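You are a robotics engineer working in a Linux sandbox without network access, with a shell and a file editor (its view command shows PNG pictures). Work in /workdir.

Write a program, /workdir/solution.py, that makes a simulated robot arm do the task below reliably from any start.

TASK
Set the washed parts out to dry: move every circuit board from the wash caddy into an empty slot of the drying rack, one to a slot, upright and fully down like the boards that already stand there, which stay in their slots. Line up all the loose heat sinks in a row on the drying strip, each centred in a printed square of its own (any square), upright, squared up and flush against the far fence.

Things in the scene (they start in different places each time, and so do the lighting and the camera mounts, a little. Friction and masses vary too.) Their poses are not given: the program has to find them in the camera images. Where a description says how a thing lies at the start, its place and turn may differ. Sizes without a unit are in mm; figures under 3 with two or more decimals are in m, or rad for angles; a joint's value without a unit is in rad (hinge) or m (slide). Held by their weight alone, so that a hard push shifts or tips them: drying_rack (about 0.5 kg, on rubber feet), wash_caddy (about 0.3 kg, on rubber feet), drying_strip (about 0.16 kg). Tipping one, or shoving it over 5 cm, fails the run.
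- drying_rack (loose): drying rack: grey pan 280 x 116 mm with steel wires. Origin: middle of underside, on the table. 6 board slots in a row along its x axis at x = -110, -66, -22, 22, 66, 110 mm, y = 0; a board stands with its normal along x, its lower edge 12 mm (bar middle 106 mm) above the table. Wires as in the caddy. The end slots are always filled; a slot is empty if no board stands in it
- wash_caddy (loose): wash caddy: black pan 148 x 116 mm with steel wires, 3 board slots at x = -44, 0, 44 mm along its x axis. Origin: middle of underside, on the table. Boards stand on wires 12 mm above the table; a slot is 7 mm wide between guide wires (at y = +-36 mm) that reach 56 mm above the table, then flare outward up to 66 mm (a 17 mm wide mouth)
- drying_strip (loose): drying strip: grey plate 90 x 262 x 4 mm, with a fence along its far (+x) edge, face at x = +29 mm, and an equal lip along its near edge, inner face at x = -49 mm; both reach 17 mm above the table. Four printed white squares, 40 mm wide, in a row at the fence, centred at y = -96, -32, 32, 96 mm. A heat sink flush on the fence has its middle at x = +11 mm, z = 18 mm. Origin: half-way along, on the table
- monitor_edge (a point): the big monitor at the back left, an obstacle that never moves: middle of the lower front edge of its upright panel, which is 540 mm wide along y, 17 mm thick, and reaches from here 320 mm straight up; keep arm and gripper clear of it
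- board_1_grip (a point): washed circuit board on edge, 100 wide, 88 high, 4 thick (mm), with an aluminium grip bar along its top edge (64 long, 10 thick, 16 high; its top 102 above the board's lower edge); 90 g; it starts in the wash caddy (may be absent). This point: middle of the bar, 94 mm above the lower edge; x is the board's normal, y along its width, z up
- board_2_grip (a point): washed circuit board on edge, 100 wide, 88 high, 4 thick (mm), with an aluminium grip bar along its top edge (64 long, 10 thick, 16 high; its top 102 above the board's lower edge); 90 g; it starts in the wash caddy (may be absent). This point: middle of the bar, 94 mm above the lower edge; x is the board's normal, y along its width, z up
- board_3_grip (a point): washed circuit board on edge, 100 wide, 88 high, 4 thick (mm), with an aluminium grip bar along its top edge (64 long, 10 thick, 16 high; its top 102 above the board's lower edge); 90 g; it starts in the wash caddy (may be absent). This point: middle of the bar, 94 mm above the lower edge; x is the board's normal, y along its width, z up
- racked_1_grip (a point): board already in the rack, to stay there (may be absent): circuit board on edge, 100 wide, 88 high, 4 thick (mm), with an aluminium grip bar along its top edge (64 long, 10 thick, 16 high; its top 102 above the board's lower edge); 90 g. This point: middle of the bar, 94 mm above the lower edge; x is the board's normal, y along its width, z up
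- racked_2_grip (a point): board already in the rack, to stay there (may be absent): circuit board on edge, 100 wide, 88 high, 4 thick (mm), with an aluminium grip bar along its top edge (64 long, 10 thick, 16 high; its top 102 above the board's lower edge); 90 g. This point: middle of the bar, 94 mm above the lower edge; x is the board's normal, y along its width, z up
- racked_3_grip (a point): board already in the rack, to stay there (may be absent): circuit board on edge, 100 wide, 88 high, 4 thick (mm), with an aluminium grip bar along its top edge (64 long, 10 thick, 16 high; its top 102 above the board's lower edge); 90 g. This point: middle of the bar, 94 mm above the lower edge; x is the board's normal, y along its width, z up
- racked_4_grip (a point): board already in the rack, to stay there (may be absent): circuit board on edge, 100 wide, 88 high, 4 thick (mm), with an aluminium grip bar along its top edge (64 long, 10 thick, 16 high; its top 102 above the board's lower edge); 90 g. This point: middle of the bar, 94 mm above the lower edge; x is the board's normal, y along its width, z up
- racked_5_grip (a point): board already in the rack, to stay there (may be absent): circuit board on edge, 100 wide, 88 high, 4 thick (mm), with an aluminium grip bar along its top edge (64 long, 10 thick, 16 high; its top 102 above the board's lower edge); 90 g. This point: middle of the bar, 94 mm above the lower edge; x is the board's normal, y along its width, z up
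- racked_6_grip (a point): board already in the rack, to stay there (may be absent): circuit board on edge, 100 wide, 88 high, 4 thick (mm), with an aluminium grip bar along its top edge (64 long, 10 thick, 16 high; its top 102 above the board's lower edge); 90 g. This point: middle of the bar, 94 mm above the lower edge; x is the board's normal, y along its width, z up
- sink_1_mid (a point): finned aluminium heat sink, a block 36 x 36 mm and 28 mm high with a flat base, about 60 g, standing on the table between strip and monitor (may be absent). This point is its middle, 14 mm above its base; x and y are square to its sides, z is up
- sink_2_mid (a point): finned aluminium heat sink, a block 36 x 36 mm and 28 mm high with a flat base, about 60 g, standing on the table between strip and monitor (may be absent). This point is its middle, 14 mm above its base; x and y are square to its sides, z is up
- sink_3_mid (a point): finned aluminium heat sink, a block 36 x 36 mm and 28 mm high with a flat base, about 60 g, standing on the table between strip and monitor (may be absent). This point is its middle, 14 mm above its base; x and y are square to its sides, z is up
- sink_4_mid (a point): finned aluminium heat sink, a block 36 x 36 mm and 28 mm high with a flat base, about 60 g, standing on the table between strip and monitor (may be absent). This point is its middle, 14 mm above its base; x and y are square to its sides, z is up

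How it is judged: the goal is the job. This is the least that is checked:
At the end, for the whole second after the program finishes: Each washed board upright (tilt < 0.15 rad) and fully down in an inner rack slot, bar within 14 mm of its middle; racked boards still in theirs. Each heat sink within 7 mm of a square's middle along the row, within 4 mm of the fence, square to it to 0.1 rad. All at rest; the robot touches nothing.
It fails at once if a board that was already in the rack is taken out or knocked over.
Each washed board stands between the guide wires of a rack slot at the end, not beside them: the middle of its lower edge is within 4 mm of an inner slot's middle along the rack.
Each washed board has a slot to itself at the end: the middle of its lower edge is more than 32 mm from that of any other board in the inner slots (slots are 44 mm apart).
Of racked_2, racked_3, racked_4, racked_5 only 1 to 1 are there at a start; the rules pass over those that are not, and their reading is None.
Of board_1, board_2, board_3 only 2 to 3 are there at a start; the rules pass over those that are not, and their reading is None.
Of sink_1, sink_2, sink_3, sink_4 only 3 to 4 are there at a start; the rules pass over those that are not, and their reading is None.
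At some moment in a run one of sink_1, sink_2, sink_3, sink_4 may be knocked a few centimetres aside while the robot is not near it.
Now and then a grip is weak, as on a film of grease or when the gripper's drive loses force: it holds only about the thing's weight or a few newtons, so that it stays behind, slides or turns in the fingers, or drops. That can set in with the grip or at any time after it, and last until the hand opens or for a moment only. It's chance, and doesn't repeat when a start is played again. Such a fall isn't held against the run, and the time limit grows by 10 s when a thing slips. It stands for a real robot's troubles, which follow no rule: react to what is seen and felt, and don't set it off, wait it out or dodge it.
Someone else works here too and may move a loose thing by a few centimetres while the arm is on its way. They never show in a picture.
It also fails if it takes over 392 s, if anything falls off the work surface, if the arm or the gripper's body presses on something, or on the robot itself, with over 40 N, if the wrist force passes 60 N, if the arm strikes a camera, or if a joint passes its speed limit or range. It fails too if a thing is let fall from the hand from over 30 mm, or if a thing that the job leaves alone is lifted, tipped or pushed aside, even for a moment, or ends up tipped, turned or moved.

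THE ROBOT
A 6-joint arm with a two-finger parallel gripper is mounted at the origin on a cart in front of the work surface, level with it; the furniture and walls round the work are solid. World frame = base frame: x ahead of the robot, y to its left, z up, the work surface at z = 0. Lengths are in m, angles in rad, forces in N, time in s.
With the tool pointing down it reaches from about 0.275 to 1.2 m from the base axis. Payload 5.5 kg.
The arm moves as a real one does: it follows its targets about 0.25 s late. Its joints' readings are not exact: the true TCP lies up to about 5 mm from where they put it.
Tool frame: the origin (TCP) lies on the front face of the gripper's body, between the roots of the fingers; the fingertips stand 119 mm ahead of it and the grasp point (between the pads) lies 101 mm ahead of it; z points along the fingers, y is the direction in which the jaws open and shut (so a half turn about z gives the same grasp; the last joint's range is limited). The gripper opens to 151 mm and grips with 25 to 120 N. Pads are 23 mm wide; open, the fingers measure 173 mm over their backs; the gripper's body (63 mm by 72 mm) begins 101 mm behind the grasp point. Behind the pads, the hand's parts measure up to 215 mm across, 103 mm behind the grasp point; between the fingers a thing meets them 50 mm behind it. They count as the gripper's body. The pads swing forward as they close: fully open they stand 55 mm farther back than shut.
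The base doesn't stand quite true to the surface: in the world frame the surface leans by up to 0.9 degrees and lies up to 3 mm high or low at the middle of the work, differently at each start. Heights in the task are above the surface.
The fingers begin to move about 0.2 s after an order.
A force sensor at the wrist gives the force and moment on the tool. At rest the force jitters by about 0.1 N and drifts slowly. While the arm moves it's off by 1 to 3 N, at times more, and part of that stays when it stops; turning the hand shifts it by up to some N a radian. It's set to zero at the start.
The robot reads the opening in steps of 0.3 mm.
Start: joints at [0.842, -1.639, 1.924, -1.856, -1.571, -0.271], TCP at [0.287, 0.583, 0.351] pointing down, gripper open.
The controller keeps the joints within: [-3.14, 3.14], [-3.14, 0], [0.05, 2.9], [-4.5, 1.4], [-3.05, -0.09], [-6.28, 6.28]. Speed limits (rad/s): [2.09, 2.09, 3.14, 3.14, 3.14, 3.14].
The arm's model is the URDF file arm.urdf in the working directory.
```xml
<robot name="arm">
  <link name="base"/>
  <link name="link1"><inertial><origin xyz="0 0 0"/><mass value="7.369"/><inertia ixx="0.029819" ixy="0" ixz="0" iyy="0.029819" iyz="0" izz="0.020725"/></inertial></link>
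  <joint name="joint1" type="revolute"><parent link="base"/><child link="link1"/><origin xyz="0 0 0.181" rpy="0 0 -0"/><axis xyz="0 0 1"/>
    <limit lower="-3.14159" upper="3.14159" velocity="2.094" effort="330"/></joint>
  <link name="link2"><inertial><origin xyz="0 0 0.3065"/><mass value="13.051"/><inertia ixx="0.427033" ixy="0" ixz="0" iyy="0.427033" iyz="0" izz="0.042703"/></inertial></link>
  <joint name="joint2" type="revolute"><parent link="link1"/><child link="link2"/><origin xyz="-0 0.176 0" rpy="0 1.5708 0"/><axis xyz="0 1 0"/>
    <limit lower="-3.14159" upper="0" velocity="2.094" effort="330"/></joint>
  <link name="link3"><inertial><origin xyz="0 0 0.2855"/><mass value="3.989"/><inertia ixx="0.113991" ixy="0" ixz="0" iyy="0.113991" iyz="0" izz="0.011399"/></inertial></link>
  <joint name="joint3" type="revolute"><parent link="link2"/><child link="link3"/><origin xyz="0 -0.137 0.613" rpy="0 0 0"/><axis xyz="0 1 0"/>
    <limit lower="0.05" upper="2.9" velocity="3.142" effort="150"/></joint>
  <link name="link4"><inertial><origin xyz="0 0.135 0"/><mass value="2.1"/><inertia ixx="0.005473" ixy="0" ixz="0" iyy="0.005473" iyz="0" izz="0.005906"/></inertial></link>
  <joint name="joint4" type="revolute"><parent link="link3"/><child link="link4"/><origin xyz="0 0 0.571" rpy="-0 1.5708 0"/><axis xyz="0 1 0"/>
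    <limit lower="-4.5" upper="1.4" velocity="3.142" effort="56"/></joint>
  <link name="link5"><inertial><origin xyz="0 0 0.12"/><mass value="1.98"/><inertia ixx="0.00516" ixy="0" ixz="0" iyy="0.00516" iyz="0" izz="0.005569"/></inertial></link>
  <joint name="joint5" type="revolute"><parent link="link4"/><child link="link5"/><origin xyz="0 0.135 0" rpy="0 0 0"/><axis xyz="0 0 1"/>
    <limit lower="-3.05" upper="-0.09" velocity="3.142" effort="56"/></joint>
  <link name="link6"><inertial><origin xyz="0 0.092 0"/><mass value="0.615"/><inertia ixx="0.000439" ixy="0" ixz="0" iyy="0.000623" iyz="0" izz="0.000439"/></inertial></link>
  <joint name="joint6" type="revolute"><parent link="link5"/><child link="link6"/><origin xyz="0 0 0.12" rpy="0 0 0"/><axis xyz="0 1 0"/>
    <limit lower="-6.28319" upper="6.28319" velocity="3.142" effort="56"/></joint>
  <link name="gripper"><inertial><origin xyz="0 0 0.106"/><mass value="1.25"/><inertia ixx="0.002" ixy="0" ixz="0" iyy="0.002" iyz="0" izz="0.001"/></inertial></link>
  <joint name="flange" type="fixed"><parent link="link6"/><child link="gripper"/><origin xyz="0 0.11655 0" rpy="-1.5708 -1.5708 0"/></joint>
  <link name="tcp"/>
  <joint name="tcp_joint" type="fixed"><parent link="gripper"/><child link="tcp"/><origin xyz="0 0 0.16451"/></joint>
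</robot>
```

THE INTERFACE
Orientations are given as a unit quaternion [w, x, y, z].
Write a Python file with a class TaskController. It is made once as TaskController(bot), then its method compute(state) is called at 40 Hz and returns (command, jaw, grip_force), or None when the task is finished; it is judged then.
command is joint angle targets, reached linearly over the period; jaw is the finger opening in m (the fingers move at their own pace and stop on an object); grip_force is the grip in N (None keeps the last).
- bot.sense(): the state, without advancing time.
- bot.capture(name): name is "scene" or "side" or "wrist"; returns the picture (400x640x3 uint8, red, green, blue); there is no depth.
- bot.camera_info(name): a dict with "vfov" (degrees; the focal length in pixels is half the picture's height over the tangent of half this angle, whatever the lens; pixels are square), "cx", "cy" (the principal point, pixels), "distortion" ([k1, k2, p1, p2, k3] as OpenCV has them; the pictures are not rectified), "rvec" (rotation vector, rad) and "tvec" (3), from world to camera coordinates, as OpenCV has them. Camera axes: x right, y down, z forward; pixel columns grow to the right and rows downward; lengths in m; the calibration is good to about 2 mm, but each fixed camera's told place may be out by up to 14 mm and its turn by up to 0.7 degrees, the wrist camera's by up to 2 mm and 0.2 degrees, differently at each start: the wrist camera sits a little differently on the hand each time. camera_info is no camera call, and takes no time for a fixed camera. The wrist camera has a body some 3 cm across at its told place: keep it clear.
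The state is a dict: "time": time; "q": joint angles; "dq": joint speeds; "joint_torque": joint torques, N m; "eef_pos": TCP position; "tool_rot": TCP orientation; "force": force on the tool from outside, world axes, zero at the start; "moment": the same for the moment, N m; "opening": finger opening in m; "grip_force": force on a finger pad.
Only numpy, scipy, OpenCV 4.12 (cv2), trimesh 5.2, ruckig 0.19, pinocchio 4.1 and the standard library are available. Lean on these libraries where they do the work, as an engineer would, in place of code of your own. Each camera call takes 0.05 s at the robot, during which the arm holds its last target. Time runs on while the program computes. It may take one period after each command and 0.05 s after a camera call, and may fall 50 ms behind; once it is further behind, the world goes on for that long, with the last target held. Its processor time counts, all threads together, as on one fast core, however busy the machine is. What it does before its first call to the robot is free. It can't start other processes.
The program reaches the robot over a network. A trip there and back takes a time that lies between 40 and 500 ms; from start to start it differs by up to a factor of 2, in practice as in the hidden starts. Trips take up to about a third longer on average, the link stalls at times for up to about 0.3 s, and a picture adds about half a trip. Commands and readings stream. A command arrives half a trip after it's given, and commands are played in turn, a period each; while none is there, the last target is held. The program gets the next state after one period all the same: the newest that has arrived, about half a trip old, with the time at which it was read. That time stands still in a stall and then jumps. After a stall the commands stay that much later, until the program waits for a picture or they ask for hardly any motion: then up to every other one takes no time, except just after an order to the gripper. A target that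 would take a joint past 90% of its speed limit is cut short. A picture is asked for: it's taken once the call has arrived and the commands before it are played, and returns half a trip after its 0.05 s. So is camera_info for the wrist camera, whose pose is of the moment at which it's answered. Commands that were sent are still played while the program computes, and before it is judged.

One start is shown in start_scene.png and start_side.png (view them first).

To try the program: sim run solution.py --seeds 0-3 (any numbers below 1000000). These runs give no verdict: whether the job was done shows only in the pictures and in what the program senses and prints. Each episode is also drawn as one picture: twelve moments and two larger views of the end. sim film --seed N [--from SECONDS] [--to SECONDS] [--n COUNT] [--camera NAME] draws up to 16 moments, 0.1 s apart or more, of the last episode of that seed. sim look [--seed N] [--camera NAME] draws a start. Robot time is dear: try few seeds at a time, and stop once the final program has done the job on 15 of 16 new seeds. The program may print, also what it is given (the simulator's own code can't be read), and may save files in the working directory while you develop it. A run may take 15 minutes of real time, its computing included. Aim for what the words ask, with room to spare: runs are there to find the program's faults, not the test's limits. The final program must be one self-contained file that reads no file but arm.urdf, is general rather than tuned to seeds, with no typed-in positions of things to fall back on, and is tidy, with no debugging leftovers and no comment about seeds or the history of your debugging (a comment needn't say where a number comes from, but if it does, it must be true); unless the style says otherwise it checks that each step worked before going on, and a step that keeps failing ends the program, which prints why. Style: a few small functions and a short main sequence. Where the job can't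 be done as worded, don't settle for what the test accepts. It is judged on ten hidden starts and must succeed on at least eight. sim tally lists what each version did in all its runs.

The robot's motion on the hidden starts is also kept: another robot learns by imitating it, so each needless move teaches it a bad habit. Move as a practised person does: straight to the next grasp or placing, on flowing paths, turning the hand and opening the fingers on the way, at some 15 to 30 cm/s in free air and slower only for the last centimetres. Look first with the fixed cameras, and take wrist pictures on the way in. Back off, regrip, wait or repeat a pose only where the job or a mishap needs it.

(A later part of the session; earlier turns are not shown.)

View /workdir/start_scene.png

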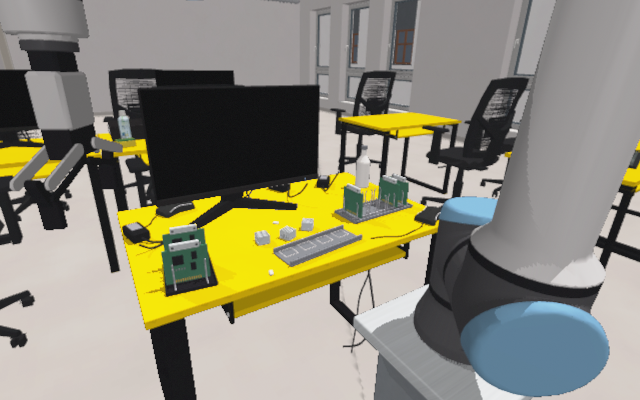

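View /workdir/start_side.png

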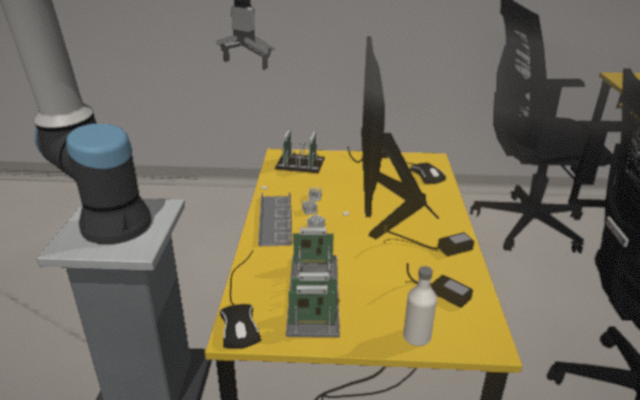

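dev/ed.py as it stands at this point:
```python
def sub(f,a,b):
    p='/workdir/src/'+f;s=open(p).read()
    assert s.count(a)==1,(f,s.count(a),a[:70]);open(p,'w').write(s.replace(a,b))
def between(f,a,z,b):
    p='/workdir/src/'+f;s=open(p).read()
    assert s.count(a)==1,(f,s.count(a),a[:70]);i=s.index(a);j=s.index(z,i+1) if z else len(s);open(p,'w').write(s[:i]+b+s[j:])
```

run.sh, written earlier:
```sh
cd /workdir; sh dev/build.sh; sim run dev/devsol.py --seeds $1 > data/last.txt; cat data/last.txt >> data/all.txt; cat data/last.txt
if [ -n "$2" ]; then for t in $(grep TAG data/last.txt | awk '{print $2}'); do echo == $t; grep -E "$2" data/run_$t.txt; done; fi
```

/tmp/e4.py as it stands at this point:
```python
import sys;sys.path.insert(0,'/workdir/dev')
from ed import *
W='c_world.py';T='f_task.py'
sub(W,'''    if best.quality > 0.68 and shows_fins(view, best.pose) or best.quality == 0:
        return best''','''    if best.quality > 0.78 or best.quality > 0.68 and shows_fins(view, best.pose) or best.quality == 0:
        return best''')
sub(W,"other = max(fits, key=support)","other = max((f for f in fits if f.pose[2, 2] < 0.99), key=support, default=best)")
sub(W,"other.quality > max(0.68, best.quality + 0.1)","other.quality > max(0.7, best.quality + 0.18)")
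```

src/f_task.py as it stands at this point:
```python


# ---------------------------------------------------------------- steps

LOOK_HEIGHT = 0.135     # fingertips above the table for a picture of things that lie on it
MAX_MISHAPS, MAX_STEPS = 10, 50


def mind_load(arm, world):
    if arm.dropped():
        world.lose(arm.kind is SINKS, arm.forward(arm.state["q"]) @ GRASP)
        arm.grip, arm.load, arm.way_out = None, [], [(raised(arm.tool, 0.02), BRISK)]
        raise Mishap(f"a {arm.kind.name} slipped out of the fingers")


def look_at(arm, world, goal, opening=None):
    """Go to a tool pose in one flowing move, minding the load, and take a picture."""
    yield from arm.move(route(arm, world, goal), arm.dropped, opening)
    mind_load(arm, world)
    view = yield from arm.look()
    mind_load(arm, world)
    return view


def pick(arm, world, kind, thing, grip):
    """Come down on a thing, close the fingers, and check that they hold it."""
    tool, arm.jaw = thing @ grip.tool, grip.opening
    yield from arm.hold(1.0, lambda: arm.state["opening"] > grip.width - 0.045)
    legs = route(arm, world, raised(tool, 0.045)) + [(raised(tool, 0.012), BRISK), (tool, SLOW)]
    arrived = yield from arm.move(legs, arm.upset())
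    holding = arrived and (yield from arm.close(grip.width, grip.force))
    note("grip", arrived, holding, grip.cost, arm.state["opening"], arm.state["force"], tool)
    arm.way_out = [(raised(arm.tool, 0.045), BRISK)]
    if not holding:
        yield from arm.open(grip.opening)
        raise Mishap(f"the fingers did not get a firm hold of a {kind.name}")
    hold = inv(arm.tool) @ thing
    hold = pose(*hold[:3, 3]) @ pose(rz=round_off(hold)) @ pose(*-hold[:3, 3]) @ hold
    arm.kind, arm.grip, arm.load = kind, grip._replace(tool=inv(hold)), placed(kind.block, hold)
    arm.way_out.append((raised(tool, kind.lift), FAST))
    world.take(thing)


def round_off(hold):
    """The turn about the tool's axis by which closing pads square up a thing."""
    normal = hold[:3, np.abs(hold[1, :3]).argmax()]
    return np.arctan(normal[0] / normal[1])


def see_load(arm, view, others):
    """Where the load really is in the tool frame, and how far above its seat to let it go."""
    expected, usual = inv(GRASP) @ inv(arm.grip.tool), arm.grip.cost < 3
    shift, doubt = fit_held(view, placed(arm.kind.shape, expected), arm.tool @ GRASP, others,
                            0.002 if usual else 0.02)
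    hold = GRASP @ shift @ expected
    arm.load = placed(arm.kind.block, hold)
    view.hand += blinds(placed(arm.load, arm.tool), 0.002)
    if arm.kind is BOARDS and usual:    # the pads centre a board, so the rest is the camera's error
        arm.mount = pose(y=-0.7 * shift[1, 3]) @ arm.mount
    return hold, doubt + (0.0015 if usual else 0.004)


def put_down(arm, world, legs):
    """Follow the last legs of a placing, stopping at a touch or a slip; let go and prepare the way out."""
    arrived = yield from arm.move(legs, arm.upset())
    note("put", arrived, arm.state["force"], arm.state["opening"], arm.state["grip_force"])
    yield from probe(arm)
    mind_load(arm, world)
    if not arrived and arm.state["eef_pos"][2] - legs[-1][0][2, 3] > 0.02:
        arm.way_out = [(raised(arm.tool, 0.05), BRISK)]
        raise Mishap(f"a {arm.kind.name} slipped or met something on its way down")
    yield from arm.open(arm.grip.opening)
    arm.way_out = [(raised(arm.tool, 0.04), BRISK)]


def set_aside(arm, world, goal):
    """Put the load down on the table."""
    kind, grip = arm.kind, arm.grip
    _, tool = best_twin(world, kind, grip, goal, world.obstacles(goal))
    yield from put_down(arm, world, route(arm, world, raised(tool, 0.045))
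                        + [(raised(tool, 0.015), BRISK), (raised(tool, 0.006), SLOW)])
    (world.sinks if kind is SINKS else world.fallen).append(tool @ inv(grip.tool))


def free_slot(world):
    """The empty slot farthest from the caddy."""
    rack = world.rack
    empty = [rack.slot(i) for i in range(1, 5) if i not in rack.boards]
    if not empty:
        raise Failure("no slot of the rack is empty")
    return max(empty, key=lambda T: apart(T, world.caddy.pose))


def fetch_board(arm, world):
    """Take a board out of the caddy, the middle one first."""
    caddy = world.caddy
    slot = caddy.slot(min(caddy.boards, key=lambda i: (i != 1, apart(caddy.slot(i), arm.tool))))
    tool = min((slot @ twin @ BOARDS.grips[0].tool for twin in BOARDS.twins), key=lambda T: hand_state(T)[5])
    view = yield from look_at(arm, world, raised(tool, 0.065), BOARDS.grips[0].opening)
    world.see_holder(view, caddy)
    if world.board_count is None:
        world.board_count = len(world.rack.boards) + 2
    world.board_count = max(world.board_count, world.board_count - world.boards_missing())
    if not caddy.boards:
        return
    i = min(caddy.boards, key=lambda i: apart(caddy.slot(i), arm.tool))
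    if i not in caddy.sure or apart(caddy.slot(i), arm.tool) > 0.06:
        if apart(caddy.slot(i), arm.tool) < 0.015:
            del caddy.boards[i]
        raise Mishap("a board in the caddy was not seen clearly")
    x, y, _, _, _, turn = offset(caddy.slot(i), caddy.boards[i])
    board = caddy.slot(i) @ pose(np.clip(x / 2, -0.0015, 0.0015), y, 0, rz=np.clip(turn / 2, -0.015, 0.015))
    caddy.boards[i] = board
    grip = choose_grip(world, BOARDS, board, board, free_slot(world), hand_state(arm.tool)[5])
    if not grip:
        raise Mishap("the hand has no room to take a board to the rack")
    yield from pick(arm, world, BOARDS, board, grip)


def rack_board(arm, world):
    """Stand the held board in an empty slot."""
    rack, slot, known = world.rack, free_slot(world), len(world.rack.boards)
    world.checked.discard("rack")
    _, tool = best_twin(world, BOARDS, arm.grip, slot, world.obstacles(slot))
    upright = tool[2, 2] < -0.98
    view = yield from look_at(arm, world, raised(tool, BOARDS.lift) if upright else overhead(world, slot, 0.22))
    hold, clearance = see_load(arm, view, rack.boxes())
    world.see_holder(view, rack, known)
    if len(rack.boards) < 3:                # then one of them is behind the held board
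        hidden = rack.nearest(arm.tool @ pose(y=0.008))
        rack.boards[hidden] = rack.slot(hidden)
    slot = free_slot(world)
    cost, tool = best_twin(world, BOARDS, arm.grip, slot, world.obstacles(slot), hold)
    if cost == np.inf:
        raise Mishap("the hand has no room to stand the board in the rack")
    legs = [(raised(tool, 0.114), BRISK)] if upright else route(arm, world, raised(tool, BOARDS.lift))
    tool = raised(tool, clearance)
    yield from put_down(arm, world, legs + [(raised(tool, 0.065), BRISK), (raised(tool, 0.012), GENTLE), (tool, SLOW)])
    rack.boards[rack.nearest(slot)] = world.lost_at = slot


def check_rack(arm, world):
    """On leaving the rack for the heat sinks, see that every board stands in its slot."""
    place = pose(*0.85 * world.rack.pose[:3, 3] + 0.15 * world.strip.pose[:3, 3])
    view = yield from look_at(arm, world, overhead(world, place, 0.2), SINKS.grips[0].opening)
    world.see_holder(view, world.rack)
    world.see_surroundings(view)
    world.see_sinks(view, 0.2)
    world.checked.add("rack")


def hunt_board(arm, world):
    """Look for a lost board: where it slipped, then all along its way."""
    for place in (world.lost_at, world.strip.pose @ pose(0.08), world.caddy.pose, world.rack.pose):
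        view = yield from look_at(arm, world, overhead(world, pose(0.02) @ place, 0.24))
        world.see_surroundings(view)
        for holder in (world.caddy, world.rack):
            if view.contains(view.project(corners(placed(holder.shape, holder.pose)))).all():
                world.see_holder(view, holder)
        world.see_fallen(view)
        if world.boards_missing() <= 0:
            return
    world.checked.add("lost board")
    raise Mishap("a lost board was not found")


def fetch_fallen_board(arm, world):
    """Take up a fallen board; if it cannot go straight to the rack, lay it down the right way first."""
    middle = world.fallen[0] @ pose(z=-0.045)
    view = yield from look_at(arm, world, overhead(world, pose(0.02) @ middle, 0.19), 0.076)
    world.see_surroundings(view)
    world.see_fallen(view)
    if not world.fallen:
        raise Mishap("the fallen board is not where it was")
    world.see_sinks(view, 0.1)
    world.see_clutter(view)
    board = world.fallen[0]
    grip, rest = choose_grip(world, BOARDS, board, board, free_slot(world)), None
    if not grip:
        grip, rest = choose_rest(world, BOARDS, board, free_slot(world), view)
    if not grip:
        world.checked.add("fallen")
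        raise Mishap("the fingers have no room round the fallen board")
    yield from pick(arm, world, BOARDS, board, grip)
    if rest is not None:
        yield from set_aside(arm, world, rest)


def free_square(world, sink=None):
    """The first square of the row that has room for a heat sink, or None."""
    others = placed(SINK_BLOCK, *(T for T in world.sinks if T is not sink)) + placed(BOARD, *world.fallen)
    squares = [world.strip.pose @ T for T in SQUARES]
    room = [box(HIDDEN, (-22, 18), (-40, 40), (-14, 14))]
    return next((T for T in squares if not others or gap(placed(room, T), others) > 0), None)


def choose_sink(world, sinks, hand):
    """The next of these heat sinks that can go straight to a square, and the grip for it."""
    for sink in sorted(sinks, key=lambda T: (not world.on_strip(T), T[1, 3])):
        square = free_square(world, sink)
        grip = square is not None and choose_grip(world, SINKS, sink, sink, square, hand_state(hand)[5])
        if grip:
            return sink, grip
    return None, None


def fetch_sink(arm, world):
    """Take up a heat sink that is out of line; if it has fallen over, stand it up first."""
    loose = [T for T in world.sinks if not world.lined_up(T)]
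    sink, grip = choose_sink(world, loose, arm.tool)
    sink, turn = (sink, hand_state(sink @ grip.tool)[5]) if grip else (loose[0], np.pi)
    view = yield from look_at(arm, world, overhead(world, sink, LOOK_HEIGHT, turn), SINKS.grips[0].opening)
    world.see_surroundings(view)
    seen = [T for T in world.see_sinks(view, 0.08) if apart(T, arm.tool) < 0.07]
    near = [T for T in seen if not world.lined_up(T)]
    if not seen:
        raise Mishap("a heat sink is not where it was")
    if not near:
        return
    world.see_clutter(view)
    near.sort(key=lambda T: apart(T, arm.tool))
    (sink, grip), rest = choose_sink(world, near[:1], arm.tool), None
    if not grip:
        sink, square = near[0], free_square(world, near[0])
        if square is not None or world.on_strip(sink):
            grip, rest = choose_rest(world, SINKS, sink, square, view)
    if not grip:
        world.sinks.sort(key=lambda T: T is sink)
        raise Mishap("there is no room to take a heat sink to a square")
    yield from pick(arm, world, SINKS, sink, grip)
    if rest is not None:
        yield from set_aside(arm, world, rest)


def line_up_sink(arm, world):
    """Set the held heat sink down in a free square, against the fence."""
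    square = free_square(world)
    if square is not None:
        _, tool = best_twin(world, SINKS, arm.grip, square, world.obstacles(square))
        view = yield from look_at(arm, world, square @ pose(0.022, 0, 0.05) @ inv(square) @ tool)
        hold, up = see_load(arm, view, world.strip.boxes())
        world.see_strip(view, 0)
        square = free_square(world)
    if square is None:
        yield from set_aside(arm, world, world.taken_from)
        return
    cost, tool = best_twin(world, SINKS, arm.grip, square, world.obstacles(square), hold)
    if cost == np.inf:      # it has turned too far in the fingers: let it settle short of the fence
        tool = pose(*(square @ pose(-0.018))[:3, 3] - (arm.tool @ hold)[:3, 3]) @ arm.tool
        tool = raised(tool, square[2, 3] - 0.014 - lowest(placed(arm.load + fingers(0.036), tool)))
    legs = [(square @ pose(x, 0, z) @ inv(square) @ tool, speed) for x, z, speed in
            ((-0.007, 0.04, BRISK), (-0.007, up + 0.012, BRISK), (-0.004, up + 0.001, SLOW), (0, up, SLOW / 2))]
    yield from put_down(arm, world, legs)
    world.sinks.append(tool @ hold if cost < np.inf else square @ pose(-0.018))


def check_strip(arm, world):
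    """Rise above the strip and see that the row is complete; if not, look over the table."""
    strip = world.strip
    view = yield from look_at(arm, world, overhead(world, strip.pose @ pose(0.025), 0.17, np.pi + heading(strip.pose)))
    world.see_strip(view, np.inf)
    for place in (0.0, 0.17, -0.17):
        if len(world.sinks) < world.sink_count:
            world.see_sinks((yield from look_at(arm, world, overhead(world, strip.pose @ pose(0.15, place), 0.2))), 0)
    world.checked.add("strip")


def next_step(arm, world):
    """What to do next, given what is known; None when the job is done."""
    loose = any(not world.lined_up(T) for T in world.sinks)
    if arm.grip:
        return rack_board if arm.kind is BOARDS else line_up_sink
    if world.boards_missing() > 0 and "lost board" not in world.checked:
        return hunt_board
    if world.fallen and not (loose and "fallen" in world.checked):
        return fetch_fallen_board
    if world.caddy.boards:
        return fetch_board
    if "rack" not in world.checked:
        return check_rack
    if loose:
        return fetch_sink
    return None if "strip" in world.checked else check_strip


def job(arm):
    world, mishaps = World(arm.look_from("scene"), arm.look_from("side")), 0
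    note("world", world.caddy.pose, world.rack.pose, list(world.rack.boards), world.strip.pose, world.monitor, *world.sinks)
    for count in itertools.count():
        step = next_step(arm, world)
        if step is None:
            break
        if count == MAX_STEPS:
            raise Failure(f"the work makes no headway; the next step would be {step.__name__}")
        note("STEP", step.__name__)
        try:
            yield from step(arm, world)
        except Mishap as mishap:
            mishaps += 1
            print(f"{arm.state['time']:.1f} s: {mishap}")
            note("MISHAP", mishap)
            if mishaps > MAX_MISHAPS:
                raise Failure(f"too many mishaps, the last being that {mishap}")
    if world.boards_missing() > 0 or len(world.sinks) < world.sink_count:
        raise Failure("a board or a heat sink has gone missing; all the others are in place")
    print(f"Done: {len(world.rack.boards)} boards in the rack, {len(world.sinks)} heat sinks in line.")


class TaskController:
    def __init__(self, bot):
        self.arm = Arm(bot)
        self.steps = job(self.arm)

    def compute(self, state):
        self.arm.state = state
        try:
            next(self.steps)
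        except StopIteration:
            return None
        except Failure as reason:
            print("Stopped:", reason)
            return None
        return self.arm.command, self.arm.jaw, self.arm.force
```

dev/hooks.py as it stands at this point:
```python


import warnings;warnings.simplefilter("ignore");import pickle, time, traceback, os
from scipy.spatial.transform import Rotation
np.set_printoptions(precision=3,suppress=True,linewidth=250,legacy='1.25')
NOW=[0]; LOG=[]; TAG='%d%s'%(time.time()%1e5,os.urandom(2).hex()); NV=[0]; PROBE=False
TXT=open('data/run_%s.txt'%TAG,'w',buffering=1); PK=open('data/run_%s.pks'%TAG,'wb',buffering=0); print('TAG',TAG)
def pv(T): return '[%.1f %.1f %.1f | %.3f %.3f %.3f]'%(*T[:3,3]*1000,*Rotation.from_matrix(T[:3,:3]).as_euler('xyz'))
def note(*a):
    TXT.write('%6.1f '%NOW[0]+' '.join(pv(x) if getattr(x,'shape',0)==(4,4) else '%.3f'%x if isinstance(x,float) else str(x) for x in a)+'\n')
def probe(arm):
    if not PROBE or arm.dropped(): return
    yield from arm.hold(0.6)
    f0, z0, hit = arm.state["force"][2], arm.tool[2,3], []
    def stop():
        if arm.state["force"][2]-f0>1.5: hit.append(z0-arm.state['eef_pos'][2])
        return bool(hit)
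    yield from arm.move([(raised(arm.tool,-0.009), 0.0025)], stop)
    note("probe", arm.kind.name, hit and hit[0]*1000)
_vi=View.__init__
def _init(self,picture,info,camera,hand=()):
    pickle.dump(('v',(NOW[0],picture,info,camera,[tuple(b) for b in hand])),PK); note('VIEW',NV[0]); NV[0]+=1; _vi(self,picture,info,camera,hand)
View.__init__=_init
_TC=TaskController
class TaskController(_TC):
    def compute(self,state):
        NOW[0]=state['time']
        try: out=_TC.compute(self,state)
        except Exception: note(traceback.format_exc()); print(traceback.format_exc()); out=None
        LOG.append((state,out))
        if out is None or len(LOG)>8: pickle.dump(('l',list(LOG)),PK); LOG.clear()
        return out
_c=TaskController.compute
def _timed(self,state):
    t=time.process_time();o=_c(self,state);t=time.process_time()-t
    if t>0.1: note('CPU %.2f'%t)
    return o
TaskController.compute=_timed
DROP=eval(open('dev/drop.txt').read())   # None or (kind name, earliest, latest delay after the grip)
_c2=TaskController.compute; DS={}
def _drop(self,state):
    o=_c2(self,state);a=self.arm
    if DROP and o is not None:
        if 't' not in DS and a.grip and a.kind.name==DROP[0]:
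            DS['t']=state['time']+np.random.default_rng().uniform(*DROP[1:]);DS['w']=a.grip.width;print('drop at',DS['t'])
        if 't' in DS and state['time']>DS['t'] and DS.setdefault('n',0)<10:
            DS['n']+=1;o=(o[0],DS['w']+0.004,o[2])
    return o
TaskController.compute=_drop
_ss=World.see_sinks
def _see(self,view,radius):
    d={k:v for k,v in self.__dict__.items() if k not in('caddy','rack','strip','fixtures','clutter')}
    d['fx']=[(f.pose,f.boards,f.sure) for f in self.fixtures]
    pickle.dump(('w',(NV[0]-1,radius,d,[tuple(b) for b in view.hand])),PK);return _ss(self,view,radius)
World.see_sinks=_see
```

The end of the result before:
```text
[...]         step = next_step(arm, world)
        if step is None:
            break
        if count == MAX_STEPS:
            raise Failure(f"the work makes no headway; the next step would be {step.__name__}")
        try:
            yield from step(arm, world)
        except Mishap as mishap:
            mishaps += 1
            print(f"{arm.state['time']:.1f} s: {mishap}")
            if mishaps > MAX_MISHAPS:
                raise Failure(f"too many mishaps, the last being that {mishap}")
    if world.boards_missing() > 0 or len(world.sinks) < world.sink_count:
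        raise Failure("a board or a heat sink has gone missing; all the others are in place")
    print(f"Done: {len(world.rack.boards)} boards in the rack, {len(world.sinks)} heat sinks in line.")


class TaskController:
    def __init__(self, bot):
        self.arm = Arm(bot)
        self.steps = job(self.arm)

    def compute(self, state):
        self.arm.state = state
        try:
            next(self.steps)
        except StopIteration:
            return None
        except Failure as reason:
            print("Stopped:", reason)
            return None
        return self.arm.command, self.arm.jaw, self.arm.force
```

```bash
cd /workdir; cat > /tmp/e14.py <<'E'
import sys;sys.path.insert(0,'/workdir/dev')
from ed import *
W='c_world.py';P='e_plan.py';T='f_task.py';G='a_geom.py'
sub(T,'''    yield from arm.hold(1.0, lambda: arm.state["opening"] > grip.width - 0.045)
''','')
sub(T,"pose(0.022, 0, 0.05)","pose(0.05, 0, 0.05)")
sub(T,"((-0.007, 0.04, BRISK), (-0.007, up + 0.012, BRISK),","((-0.007, 0.043, BRISK), (-0.008, up + 0.012, BRISK),")
sub(T,"LOOK_HEIGHT = 0.135","LOOK_HEIGHT = 0.12 ")
E
python /tmp/e14.py; echo "('heat sink',0.5,2.0)" > dev/drop.txt; sh dev/run.sh 25-28 'MISH|Trace|Error|other|grip True True [1-9]|put False|grip .*False|CPU 0.[5-9]|strip \[' | cut -c1-200
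```

```text
seed 25: ran (58.72 s, 3.4 s of it while the program computed)
  peaks (forces smoothed over 0.04 s; joint_speed as a share of its limit): {'wrist_N': 5.62, 'joint_speed': 0.39}
  printed:
    TAG 275378523
    drop at 30.688409447891193
    32.0 s: a heat sink slipped or met something on its way down
    32.4 s: a heat sink slipped out of the fingers
    Done: 5 boards in the rack, 3 heat sinks in line.
seed 26: ran (55.94 s, 3.46 s of it while the program computed)
  peaks (forces smoothed over 0.04 s; joint_speed as a share of its limit): {'wrist_N': 6.25, 'joint_speed': 0.4}
  printed:
    TAG 27537342d
    drop at 29.86534244658575
    30.8 s: a heat sink slipped or met something on its way down
    31.1 s: a heat sink slipped out of the fingers
    Done: 5 boards in the rack, 3 heat sinks in line.
seed 27: ran (67.73 s, 3.85 s of it while the program computed)
  peaks (forces smoothed over 0.04 s; joint_speed as a share of its limit): {'wrist_N': 5.23, 'joint_speed': 0.43}; upsets: ['sink_1 was moved 32 mm at 7.7 s']
  printed:
    TAG 27537349c
    drop at 41.30734271523239
    42.5 s: a heat sink slipped or met something on its way down
    42.9 s: a heat sink slipped out of the fingers
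    Done: 6 boards in the rack, 3 heat sinks in line.
seed 28: ran (57.61 s, 3.46 s of it while the program computed)
  peaks (forces smoothed over 0.04 s; joint_speed as a share of its limit): {'wrist_N': 5.01, 'joint_speed': 0.38}; upsets: ['sink_2 knocked at 31.0 s']
  printed:
    TAG 27537bf74
    drop at 30.357992065221637
    31.3 s: a heat sink slipped or met something on its way down
    31.6 s: a heat sink slipped out of the fingers
    Done: 5 boards in the rack, 3 heat sinks in line.
seed 25 drawn, picture: /workdir/pics/film_60_25.png
seed 26 drawn, picture: /workdir/pics/film_60_26.png
seed 27 drawn, picture: /workdir/pics/film_60_27.png
seed 28 drawn, picture: /workdir/pics/film_60_28.png
4 run
== 275378523
   0.1 CPU 0.66
  30.6 strip [436.7 49.9 0.9 | -0.010 0.004 0.098] 0.990 []
  32.0 put False [1.405 0.251 0.154] 0.040 0.000
  32.0 MISHAP a heat sink slipped or met something on its way down
  32.4 MISHAP a heat sink slipped out of the fingers
  37.2 strip [436.8 49.8 1.3 | -0.011 -0.005 0.094] 0.972 []
  44.6 strip [437.2 50.0 1.1 | -0.010 -0.004 0.097] 0.978 []
  52.5 strip [437.2 49.4 1.7 | -0.011 -0.003 0.094] 0.979 []
  56.6 strip [436.6 48.9 0.3 | -0.011 0.003 0.097] 0.989 ['[11.2 -32.5 17.8 | 0.001 -0.004 1.573]True', '[10.9 31.2 18.0 | 0.001 -0.004 1.570]True', '[11.1 -97.3 17.5 | 0.001 -0.004 1.572]True']
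== 27537342d
   0.1 CPU 0.70
  29.5 strip [430.6 36.4 -2.3 | -0.012 -0.003 -0.044] 0.965 []
  30.8 put False [ 1.582  0.239 -0.316] 0.040 0.000
  30.8 MISHAP a heat sink slipped or met something on its way down
  31.1 MISHAP a heat sink slipped out of the fingers
  35.1 strip [430.4 36.3 -2.4 | -0.011 -0.002 -0.043] 0.963 []
  42.3 strip [430.9 36.2 -2.3 | -0.010 -0.009 -0.044] 0.953 []
  50.3 strip [430.9 35.6 -1.7 | -0.012 -0.010 -0.045] 0.974 []
  54.0 strip [431.0 35.2 -3.1 | -0.012 -0.002 -0.042] 0.996 ['[10.9 -32.4 17.6 | 0.001 -0.003 1.573]True', '[11.0 -96.6 17.4 | 0.001 -0.003 1.572]True', '[10.8 31.5 17.8 | 0.001 -0.003 1.569]True']
== 27537349c
   0.1 CPU 0.69
  41.1 strip [500.3 107.5 1.9 | 0.007 -0.002 -0.076] 0.970 []
  42.5 put False [-0.733  2.378  0.264] 0.040 0.000
  42.5 MISHAP a heat sink slipped or met something on its way down
  42.9 MISHAP a heat sink slipped out of the fingers
  47.1 strip [500.5 107.4 1.8 | 0.007 -0.004 -0.079] 0.955 []
  54.2 strip [501.3 107.5 1.7 | 0.009 -0.009 -0.076] 0.948 []
  61.8 strip [502.2 107.3 1.7 | 0.007 -0.007 -0.074] 0.980 []
  65.7 strip [501.5 107.0 1.3 | 0.001 -0.002 -0.076] 0.880 ['[11.2 -32.5 17.4 | -0.000 -0.003 1.575]True', '[11.3 -96.7 17.2 | -0.000 -0.004 1.574]True', '[11.1 31.4 17.7 | -0.000 -0.003 1.570]True']
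== 27537bf74
   0.1 CPU 0.71
  29.9 strip [503.3 34.5 1.6 | -0.003 -0.003 0.074] 0.972 []
  31.3 put False [1.193 0.908 0.813] 0.040 0.000
  31.3 MISHAP a heat sink slipped or met something on its way down
  31.6 MISHAP a heat sink slipped out of the fingers
  36.7 strip [503.6 34.3 1.9 | -0.004 -0.008 0.072] 0.934 []
  43.8 strip [503.7 34.8 1.5 | -0.002 -0.011 0.073] 0.936 []
  51.8 strip [504.0 34.1 1.7 | -0.003 -0.009 0.075] 0.964 []
  55.6 strip [503.0 33.9 0.7 | -0.007 -0.002 0.074] 0.925 ['[10.9 31.3 17.7 | 0.000 -0.002 1.573]True', '[11.0 -32.3 17.5 | 0.000 -0.002 1.578]True', '[11.1 -97.1 17.4 | 0.000 -0.002 1.575]True']
```

```bash
cd /workdir; cat > /tmp/e15.py <<'E'
import sys;sys.path.insert(0,'/workdir/dev')
from ed import *
T='f_task.py'
sub(T,'''    yield from probe(arm)
    mind_load''','''    if not arrived:
        yield from arm.hold(0.3, arm.dropped)
    mind_load''')
E
python /tmp/e15.py; echo "('heat sink',0.4,0.7)" > dev/drop.txt; sh dev/run.sh 29-30 'MISH|Trace|Error|other|grip True True [1-9]|put False|grip .*False|CPU 0.[5-9]' | cut -c1-200;  echo "('heat sink',1.3,1.5)" > dev/drop.txt; sed -i "s/if 't' in DS and state/if DROP[1]==1.3 and 't' in DS and 'n' not in DS: DS['t']=state['time']-1 if a.grip and a.tool[0,3]<DS.setdefault('x',{}).setdefault(NV[0],a.tool[0,3])-0.001 and NV[0]>DS.setdefault('v',NV[0]) else (DS.setdefault('v',NV[0]) and 1e9)\n        if 't' in DS and state/" dev/hooks.py;  sh dev/run.sh 31-32 'MISH|Trace|Error|other|grip True True [1-9]|put False|grip .*False|CPU 0.[5-9]' | cut -c1-200
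```

```text
seed 29: ran (66.61 s, 3.7 s of it while the program computed)
  peaks (forces smoothed over 0.04 s; joint_speed as a share of its limit): {'wrist_N': 47.99, 'joint_speed': 0.57}; upsets: ['sink_2 knocked at 23.6 s']
  printed:
    TAG 27639fc14
    drop at 27.991311667809054
    28.9 s: a heat sink slipped out of the fingers
    48.8 s: a heat sink slipped out of the fingers
    Done: 5 boards in the rack, 3 heat sinks in line.
seed 30: ran (75.14 s, 4.28 s of it while the program computed)
  peaks (forces smoothed over 0.04 s; joint_speed as a share of its limit): {'wrist_N': 5.37, 'joint_speed': 0.43}
  printed:
    TAG 27639ac3f
    drop at 41.14970349971012
    42.4 s: a heat sink slipped out of the fingers
    Done: 6 boards in the rack, 4 heat sinks in line.
seed 29 drawn, picture: /workdir/pics/film_62_29.png
seed 30 drawn, picture: /workdir/pics/film_62_30.png
2 run
== 27639fc14
   0.1 CPU 0.63
  28.9 MISHAP a heat sink slipped out of the fingers
  48.8 MISHAP a heat sink slipped out of the fingers
== 27639ac3f
   0.1 CPU 0.59
  41.8 MISHAP a heat sink slipped out of the fingers
seed 31: ran (71.62 s, 4.56 s of it while the program computed)
  peaks (forces smoothed over 0.04 s; joint_speed as a share of its limit): {'wrist_N': 7.61, 'joint_speed': 0.45}; upsets: ['sink_1 was moved 18 mm at 4.2 s', 'sink_4 knocked at 41.4 s']
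  printed:
    TAG 277369a2c
    drop at 39.4577004933309
    40.5 s: a heat sink slipped out of the fingers
    Done: 6 boards in the rack, 4 heat sinks in line.
seed 32: ran (70.53 s, 4.18 s of it while the program computed)
  peaks (forces smoothed over 0.04 s; joint_speed as a share of its limit): {'wrist_N': 6.96, 'joint_speed': 0.42}; upsets: ['sink_3 knocked at 23.8 s']
  printed:
    TAG 277369b16
    drop at 40.96053185995148
    42.2 s: a heat sink slipped out of the fingers
    60.5 s: a heat sink slipped out of the fingers
    Done: 6 boards in the rack, 3 heat sinks in line.
seed 31 drawn, picture: /workdir/pics/film_64_31.png
seed 32 drawn, picture: /workdir/pics/film_64_32.png
2 run
== 277369a2c
   0.1 CPU 0.61
  40.3 put False [-1.259 -1.68   0.492] 0.040 0.000
  40.5 MISHAP a heat sink slipped out of the fingers
  43.6 grip True True 2 0.035 [-10.325  -0.053  30.589] [512.8 -36.8 134.6 | -3.135 0.008 -2.392]
  50.8 grip True True 2 0.035 [-12.385  -0.426  28.604] [618.9 67.3 136.1 | 3.139 0.013 -3.043]
  58.2 grip True True 1 0.035 [-3.13  -0.887  9.037] [525.9 145.6 124.1 | 3.139 0.013 -2.865]
== 277369b16
   0.1 CPU 0.63
  37.5      other 0.000 [486.5 -32.3 18.4 | -0.000 0.000 1.558] 0.000 193
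  42.0 put False [1.871 1.145 1.055] 0.040 0.000
  42.2 MISHAP a heat sink slipped out of the fingers
  45.3 grip True True 2 0.035 [-7.799  3.45  29.418] [513.2 -45.5 135.7 | -3.136 0.009 -2.703]
  60.5 MISHAP a heat sink slipped out of the fingers
```

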